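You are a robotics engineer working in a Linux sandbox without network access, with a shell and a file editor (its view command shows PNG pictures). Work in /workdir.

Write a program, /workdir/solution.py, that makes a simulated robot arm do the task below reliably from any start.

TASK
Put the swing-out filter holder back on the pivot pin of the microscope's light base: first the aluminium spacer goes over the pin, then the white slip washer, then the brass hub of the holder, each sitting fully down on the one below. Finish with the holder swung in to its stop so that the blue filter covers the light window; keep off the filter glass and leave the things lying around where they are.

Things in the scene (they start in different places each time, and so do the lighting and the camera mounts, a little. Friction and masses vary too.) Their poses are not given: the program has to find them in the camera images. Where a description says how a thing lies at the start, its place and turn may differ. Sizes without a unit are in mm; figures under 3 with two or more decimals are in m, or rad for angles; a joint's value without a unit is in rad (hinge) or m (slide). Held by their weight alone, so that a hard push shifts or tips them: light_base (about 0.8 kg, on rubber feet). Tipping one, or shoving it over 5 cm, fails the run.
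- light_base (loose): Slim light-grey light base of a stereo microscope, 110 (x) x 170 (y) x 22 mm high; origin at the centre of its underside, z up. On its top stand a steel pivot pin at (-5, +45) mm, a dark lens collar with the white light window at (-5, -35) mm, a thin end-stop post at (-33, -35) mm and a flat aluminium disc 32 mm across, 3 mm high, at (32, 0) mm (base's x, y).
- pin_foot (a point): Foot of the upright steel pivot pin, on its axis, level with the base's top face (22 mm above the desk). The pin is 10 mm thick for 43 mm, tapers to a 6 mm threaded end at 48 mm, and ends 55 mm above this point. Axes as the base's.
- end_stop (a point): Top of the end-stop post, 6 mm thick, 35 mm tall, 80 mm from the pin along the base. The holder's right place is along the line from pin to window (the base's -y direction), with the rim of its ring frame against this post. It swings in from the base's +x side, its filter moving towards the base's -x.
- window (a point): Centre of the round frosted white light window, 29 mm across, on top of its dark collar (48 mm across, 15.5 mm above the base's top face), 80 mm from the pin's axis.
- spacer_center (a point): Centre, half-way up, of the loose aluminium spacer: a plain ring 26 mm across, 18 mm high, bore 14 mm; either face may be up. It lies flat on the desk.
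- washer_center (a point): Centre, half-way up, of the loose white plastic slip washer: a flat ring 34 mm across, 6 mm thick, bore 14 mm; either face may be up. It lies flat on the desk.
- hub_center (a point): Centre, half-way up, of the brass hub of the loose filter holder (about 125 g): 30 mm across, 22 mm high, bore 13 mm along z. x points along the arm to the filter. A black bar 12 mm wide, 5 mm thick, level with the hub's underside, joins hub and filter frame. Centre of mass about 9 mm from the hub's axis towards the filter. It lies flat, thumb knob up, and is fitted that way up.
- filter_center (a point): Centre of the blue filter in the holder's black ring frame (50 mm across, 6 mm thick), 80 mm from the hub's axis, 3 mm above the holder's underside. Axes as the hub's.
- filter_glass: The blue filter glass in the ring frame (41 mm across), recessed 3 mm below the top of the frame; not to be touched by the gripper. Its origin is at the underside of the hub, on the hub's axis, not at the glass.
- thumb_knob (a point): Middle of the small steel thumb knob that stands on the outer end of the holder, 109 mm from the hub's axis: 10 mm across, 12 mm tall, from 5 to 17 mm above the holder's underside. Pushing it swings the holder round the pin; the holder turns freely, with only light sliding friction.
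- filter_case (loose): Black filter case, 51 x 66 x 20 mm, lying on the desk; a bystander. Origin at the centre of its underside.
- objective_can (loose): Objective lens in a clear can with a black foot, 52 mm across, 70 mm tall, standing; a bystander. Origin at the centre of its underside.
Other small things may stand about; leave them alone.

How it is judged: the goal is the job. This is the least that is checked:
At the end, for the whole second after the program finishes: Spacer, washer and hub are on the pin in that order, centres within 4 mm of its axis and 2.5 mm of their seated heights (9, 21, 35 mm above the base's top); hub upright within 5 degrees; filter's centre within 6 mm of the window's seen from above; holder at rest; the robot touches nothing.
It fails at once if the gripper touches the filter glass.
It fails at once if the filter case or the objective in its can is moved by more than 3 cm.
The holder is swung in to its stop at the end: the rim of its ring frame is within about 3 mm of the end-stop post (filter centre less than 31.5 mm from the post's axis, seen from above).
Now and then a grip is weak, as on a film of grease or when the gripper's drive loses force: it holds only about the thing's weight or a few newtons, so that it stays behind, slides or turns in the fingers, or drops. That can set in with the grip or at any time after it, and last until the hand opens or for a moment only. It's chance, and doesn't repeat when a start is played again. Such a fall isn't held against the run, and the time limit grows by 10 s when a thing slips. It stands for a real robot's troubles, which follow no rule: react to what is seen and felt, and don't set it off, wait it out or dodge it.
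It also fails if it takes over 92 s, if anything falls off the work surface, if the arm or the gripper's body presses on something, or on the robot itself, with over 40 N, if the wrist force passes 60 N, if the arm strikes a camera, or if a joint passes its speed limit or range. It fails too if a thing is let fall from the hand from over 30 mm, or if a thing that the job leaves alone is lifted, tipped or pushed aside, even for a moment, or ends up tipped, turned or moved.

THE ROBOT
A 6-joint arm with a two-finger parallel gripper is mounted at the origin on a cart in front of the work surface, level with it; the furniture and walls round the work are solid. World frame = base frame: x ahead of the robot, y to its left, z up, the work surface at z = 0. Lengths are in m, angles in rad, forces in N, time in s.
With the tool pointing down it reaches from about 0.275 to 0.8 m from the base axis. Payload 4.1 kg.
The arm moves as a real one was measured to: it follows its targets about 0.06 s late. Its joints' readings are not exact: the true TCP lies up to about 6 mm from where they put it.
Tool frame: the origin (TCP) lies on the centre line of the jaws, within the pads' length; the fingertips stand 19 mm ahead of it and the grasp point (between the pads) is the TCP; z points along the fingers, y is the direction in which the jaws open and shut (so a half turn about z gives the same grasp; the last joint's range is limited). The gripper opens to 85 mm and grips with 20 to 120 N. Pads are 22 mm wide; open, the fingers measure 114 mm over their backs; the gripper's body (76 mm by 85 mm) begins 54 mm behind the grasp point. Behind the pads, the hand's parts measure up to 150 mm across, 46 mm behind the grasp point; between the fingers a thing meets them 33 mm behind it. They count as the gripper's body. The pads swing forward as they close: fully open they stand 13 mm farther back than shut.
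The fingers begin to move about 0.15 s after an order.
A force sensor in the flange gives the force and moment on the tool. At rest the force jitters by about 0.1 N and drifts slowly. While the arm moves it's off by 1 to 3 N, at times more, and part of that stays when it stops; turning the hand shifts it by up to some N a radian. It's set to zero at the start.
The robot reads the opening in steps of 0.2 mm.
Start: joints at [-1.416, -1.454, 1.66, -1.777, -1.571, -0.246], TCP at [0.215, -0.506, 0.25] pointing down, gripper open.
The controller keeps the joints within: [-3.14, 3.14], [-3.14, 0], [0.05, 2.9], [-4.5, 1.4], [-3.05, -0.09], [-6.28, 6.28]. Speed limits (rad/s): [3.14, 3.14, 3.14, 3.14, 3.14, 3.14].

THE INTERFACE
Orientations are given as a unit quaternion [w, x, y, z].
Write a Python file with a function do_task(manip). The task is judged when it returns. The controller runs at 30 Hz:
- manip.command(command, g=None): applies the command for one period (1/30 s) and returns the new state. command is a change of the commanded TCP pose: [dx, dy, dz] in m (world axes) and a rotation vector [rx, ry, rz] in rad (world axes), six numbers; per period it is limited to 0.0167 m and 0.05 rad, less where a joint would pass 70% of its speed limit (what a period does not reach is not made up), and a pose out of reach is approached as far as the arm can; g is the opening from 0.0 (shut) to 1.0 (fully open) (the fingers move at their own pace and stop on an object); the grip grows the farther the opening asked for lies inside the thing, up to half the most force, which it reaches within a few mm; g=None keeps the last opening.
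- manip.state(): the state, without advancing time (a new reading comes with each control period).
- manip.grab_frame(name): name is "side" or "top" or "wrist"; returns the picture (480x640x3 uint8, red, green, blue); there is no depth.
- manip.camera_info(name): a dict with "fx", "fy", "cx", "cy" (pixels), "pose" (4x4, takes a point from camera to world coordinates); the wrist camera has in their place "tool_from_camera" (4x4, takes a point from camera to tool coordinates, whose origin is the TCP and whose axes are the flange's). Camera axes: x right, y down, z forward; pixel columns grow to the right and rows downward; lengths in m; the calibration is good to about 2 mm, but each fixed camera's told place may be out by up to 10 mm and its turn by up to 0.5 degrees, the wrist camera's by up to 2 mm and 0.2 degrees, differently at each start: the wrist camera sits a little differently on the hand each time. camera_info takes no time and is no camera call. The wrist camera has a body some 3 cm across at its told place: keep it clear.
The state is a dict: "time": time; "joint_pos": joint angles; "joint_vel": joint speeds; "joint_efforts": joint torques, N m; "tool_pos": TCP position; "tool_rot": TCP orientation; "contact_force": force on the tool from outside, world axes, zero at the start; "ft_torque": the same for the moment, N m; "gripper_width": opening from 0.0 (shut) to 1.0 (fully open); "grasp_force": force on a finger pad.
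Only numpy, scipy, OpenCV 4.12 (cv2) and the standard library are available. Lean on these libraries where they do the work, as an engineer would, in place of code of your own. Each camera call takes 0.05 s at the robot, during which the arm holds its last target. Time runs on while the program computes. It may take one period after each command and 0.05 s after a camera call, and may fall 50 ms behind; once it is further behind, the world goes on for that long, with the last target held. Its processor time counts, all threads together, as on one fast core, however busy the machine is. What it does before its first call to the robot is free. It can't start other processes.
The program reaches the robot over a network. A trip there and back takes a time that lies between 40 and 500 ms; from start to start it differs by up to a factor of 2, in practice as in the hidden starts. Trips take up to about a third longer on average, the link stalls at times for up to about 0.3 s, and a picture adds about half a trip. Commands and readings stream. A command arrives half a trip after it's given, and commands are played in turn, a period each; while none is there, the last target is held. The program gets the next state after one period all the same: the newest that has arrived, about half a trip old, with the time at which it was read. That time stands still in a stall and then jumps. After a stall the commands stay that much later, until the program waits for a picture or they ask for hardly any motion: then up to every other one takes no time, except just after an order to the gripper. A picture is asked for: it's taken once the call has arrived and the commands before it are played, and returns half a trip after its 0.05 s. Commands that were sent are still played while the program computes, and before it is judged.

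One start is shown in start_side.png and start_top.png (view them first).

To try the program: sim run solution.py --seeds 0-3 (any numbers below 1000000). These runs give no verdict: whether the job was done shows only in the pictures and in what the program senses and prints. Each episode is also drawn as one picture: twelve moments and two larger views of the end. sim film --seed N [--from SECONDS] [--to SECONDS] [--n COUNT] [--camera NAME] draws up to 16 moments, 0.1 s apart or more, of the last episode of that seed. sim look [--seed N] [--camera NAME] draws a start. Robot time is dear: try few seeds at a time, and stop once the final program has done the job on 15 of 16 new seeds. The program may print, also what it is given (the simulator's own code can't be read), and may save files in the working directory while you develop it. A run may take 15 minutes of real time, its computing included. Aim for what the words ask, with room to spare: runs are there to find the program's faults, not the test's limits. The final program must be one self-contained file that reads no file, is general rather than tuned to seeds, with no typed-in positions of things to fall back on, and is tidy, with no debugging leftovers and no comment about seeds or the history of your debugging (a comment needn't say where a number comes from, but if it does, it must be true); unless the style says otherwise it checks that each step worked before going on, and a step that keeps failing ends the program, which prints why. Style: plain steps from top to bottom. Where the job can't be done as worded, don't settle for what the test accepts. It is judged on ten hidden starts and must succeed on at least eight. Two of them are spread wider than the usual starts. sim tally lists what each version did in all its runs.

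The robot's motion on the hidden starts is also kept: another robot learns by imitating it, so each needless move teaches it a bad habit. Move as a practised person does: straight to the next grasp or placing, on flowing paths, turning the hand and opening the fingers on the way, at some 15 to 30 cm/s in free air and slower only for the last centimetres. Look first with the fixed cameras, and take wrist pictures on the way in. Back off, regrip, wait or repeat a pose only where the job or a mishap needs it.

View /workdir/start_side.png

View /workdir/start_top.png

```bash
cd /workdir; ls -la; sim --help; sim run --help; sim look --help; sim film --help; nproc; python3 -c "import cv2,scipy,numpy;print(cv2.__version__,scipy.__version__,numpy.__version__)"
```

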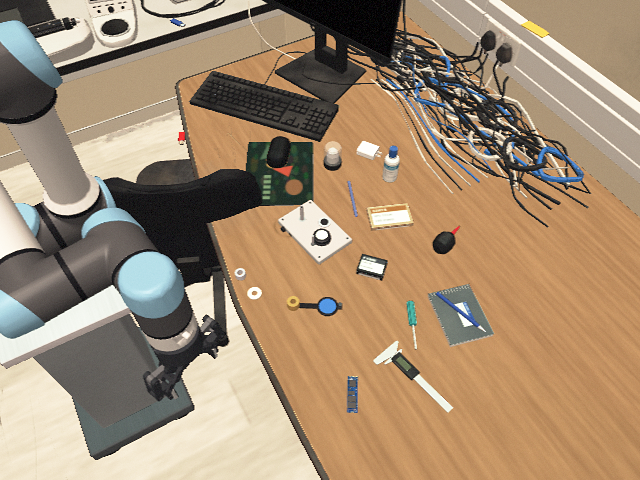

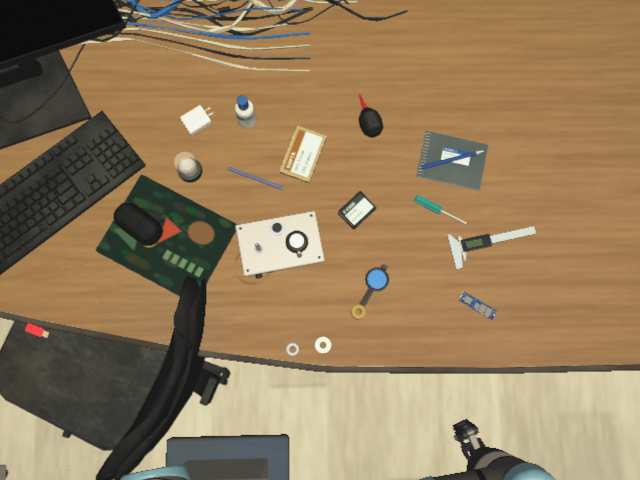

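```text
total 896
drwxr-xr-x  3 agent agent   4096 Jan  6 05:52 .
drwxr-xr-x 23 root  root    4096 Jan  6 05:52 ..
drwxr-xr-x  2 agent agent   4096 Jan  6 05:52 pics
-rw-r--r--  1 agent agent 550173 Jan  1  1970 start_side.png
-rw-r--r--  1 agent agent 350682 Jan  1  1970 start_top.png
usage: sim [-h] {run,look,film,tally} ...

positional arguments:
  {run,look,film,tally}

options:
  -h, --help            show this help message and exit
usage: sim run [-h] [--seeds SEEDS] [--film] program

positional arguments:
  program

options:
  -h, --help     show this help message and exit
  --seeds SEEDS
  --film
usage: sim look [-h] [--seed SEED] [--camera CAMERA]

options:
  -h, --help       show this help message and exit
  --seed SEED
  --camera CAMERA
usage: sim film [-h] [--seed SEED] [--from START] [--to STOP] [--n N]
                [--camera CAMERA]

options:
  -h, --help       show this help message and exit
  --seed SEED
  --from START
  --to STOP
  --n N
  --camera CAMERA
4
4.12.0 1.16.1 2.3.5
```

```bash
cd /workdir; for s in 0 1 2 3 4 5; do sim look --seed $s --camera top; done; sim look --seed 0 --camera wrist; sim look --seed 0; ls pics; sim tally
```

```text
picture: /workdir/pics/look_1.png
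picture: /workdir/pics/look_2.png
picture: /workdir/pics/look_3.png
picture: /workdir/pics/look_4.png
picture: /workdir/pics/look_5.png
picture: /workdir/pics/look_6.png
picture: /workdir/pics/look_7.png
picture: /workdir/pics/look_8.png
look_1.png
look_2.png
look_3.png
look_4.png
look_5.png
look_6.png
look_7.png
look_8.png
no runs yet
```

```bash
cd /workdir; python3 -c "
import cv2,numpy as np
I=[cv2.imread(f'pics/look_{i}.png') for i in range(1,9)]
print([i.shape for i in I])
cv2.imwrite('m.png',np.vstack([np.hstack(I[0:2]),np.hstack(I[2:4]),np.hstack(I[4:6])]))"
cat > probe.py <<'E'
import numpy as np, cv2, pickle, time
def do_task(manip):
    s=manip.state(); print(s)
    d={}
    for n in ("top","side","wrist"):
        print(n,manip.camera_info(n))
        d[n]=(manip.grab_frame(n),manip.camera_info(n)); print(manip.state()['time'])
    pickle.dump(d,open('probe_%d.pkl'%int(time.time()*10),'wb'))
E
sim run probe.py --seeds 0
```

View /workdir/m.png

View /workdir/pics/look_7.png

```text
[(480, 640, 3), (480, 640, 3), (480, 640, 3), (480, 640, 3), (480, 640, 3), (480, 640, 3), (480, 640, 3), (480, 640, 3)]
seed 0: ran (1.77 s)
  peaks (forces smoothed over 0.04 s; joint_speed as a share of its limit): {'wrist_N': 0.02, 'joint_speed': 0.0}
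  printed:
    {'time': 0.0, 'joint_pos': array([-1.41612 , -1.453512,  1.660032, -1.777296, -1.5708  , -0.246144]), 'joint_vel': array([ 0.00170913, -0.00095309, -0.00448999, -0.00044852, -0.00411335,
            0.00020569]), 'joint_efforts': array([ 3.78377159e-03, -2.79555571e+01, -2.26714600e+01, -2.52431677e+00,
           -2.33190777e-04,  1.84404861e-03]), 'tool_pos': array([ 0.21457456, -0.50638472,  0.25029665]), 'tool_rot': array([-6.26970586e-06,  8.33718712e-01, -5.52189378e-01, -8.20722517e-06]), 'contact_force': array([0., 0., 0.]), 'ft_torque': array([-9.06042205e-05, -1.27483033e-03,  7.71158123e-04]), 'grasp_force': 0.0, 'gripper_width': 1.0001405152224825}
    top {'fx': 652.1975476520574, 'fy': 652.1975476520574, 'cx': 322.03337982740993, 'cy': 248.26859212574533, 'pose': array([[-2.37388468e-04, -9.85989162e-01,  1.66809223e-01,
             3.94691615e-01],
           [-9.99998153e-01, -8.41015373e-05, -1.92022496e-03,
            -2.46369975e-01],
           [ 1.90734991e-03, -1.66809371e-01, -9.85987320e-01,
             1.36274656e+00],
           [ 0.00000000e+00,  0.00000000e+00,  0.00000000e+00,
             1.00000000e+00]])}
    0.1167
    side {'fx': 557.7775287692707, 'fy': 557.7775287692707, 'cx': 320.1771842032198, 'cy': 241.49054613798552, 'pose': array([[ 0.85698071, -0.42873542,  0.28595454,  0.2150414 ],
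           [-0.51500804, -0.69231393,  0.50543856, -0.93654561],
           [-0.0187291 , -0.58041998, -0.81410187,  1.12887255],
           [ 0.        ,  0.        ,  0.        ,  1.        ]])}
    0.2417
    wrist {'fx': 460.35684755423296, 'fy': 460.35684755423296, 'cx': 324.6497535421426, 'cy': 245.70709734917716, 'tool_from_camera': array([[ 1.30482545e-04, -9.48329599e-01, -3.17286865e-01,
             8.29457943e-02],
           [ 9.99999199e-01,  5.23246368e-04, -1.15267166e-03,
            -1.07251632e-02],
           [ 1.25913186e-03, -3.17286460e-01,  9.48328908e-01,
            -1.23692107e-01],
           [ 0.00000000e+00,  0.00000000e+00,  0.00000000e+00,
             1.00000000e+00]])}
    0.45
1 run
```

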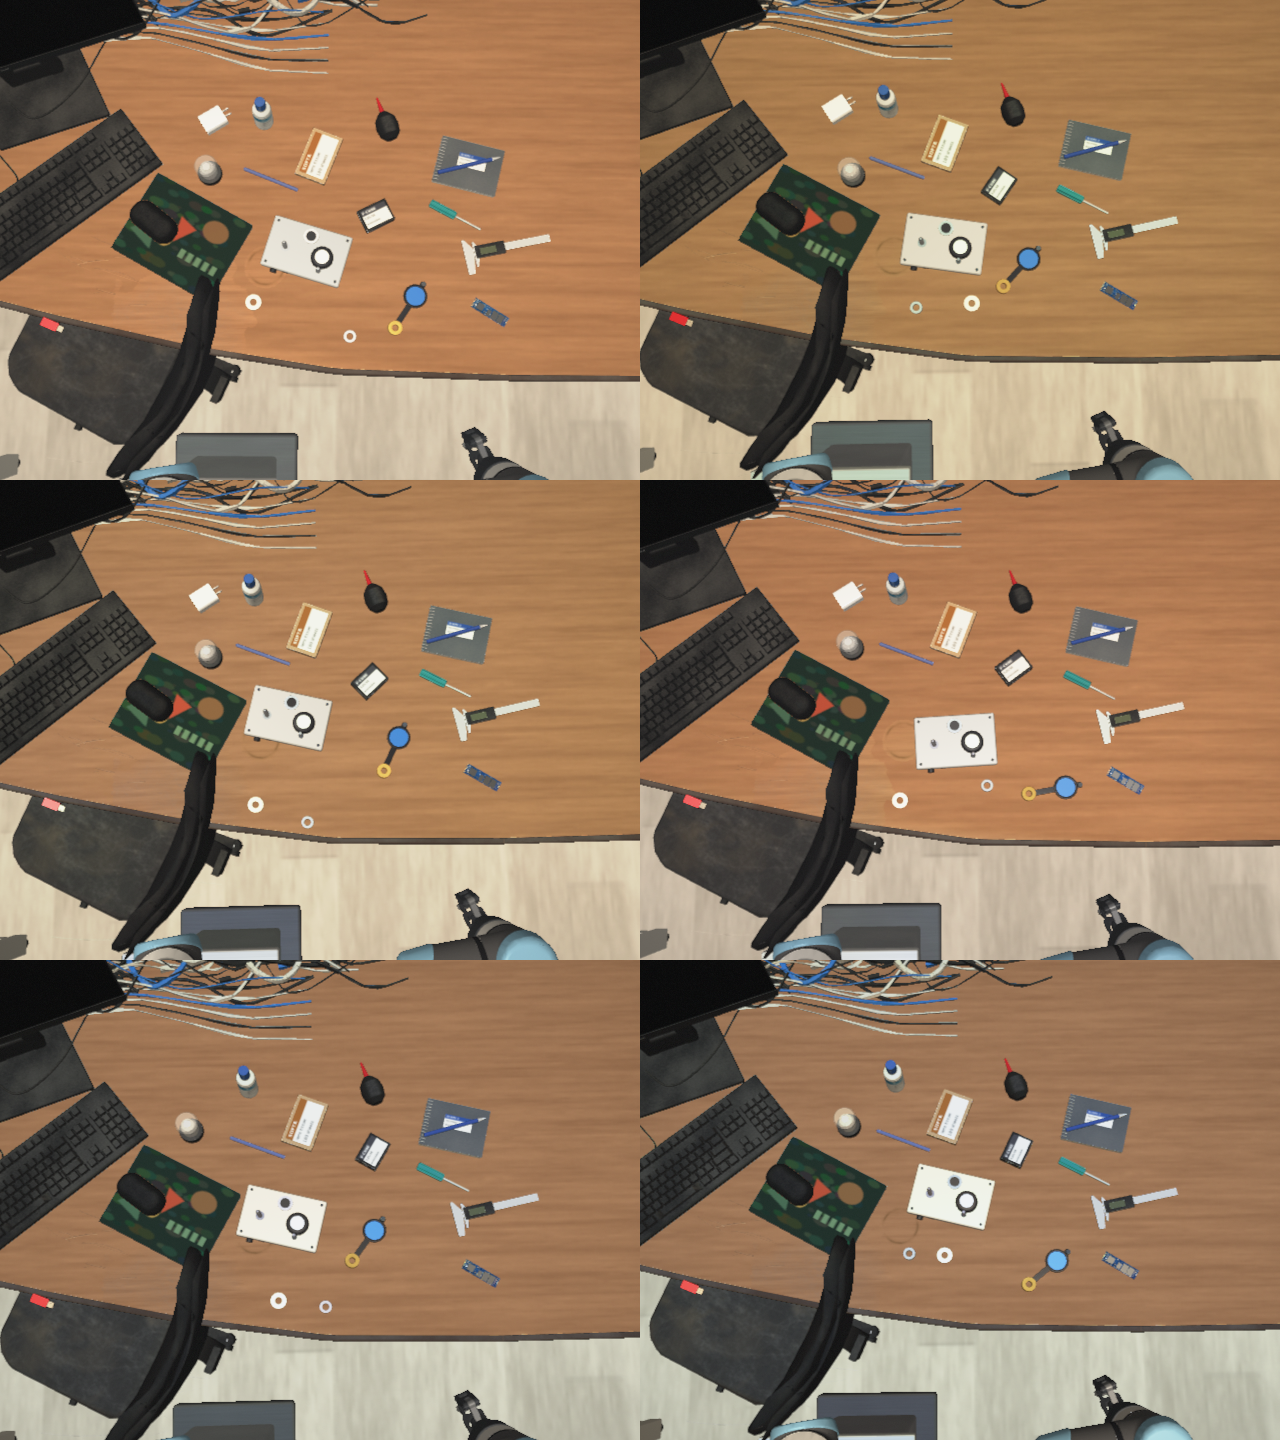

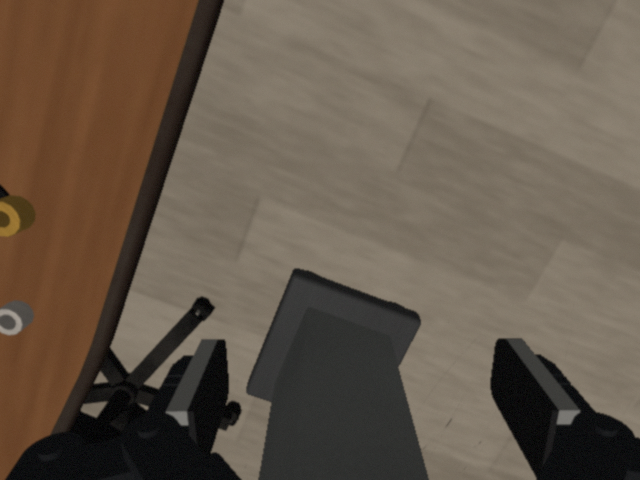

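```bash
cd /workdir; mv probe_*.pkl p0.pkl; cat > t.py <<'E'
import pickle,cv2,numpy as np
d=pickle.load(open('p0.pkl','rb'))
t=d['top'][0][...,::-1]; s=d['side'][0][...,::-1]
a=cv2.resize(t[190:370,170:450],None,fx=4,fy=4,interpolation=cv2.INTER_CUBIC)
b=cv2.resize(s[150:330,120:400],None,fx=4,fy=4,interpolation=cv2.INTER_CUBIC)
cv2.imwrite('m.png',np.vstack([a,b]))
def ray(n,u,v):
    c=d[n][1];T=c['pose'];return T[:3,3],T[:3,:3]@[(u-c['cx'])/c['fx'],(v-c['cy'])/c['fy'],1]
for nm,u,v,z in [('pin',285,245,.03),('win',322,257,.037),('wash',253,302,0),('sp',350,336,.018),('hub',395,327,.02),('chair',208,280,0.1),('chair',208,280,0.2),('chair',215,300,0.15),('chair',195,380,0.15)]:
    o,r=ray('top',u,v);p=o+r*(z-o[2])/r[2]
    c=d['side'][1];q=np.linalg.inv(c['pose'])@np.r_[p,1]
    print(nm,p.round(3),(np.array([q[0]/q[2]*c['fx']+c['cx']-120,q[1]/q[2]*c['fy']+c['cy']-150+180])*4).round())
E
python3 t.py
```

View /workdir/m.png

```text
pin [ 0.627 -0.172  0.03 ] [769. 977.]
win [ 0.601 -0.249  0.037] [ 795. 1073.]
wash [ 0.511 -0.105  0.   ] [ 561. 1011.]
sp [ 0.44  -0.306  0.018] [ 609. 1280.]
hub [ 0.458 -0.398  0.02 ] [ 715. 1385.]
chair [ 0.546 -0.027  0.1  ] [535. 806.]
chair [ 0.534 -0.044  0.2  ] [510. 716.]
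chair [ 0.502 -0.05   0.15 ] [477. 802.]
chair [ 0.356 -0.017  0.15 ] [228. 865.]
```

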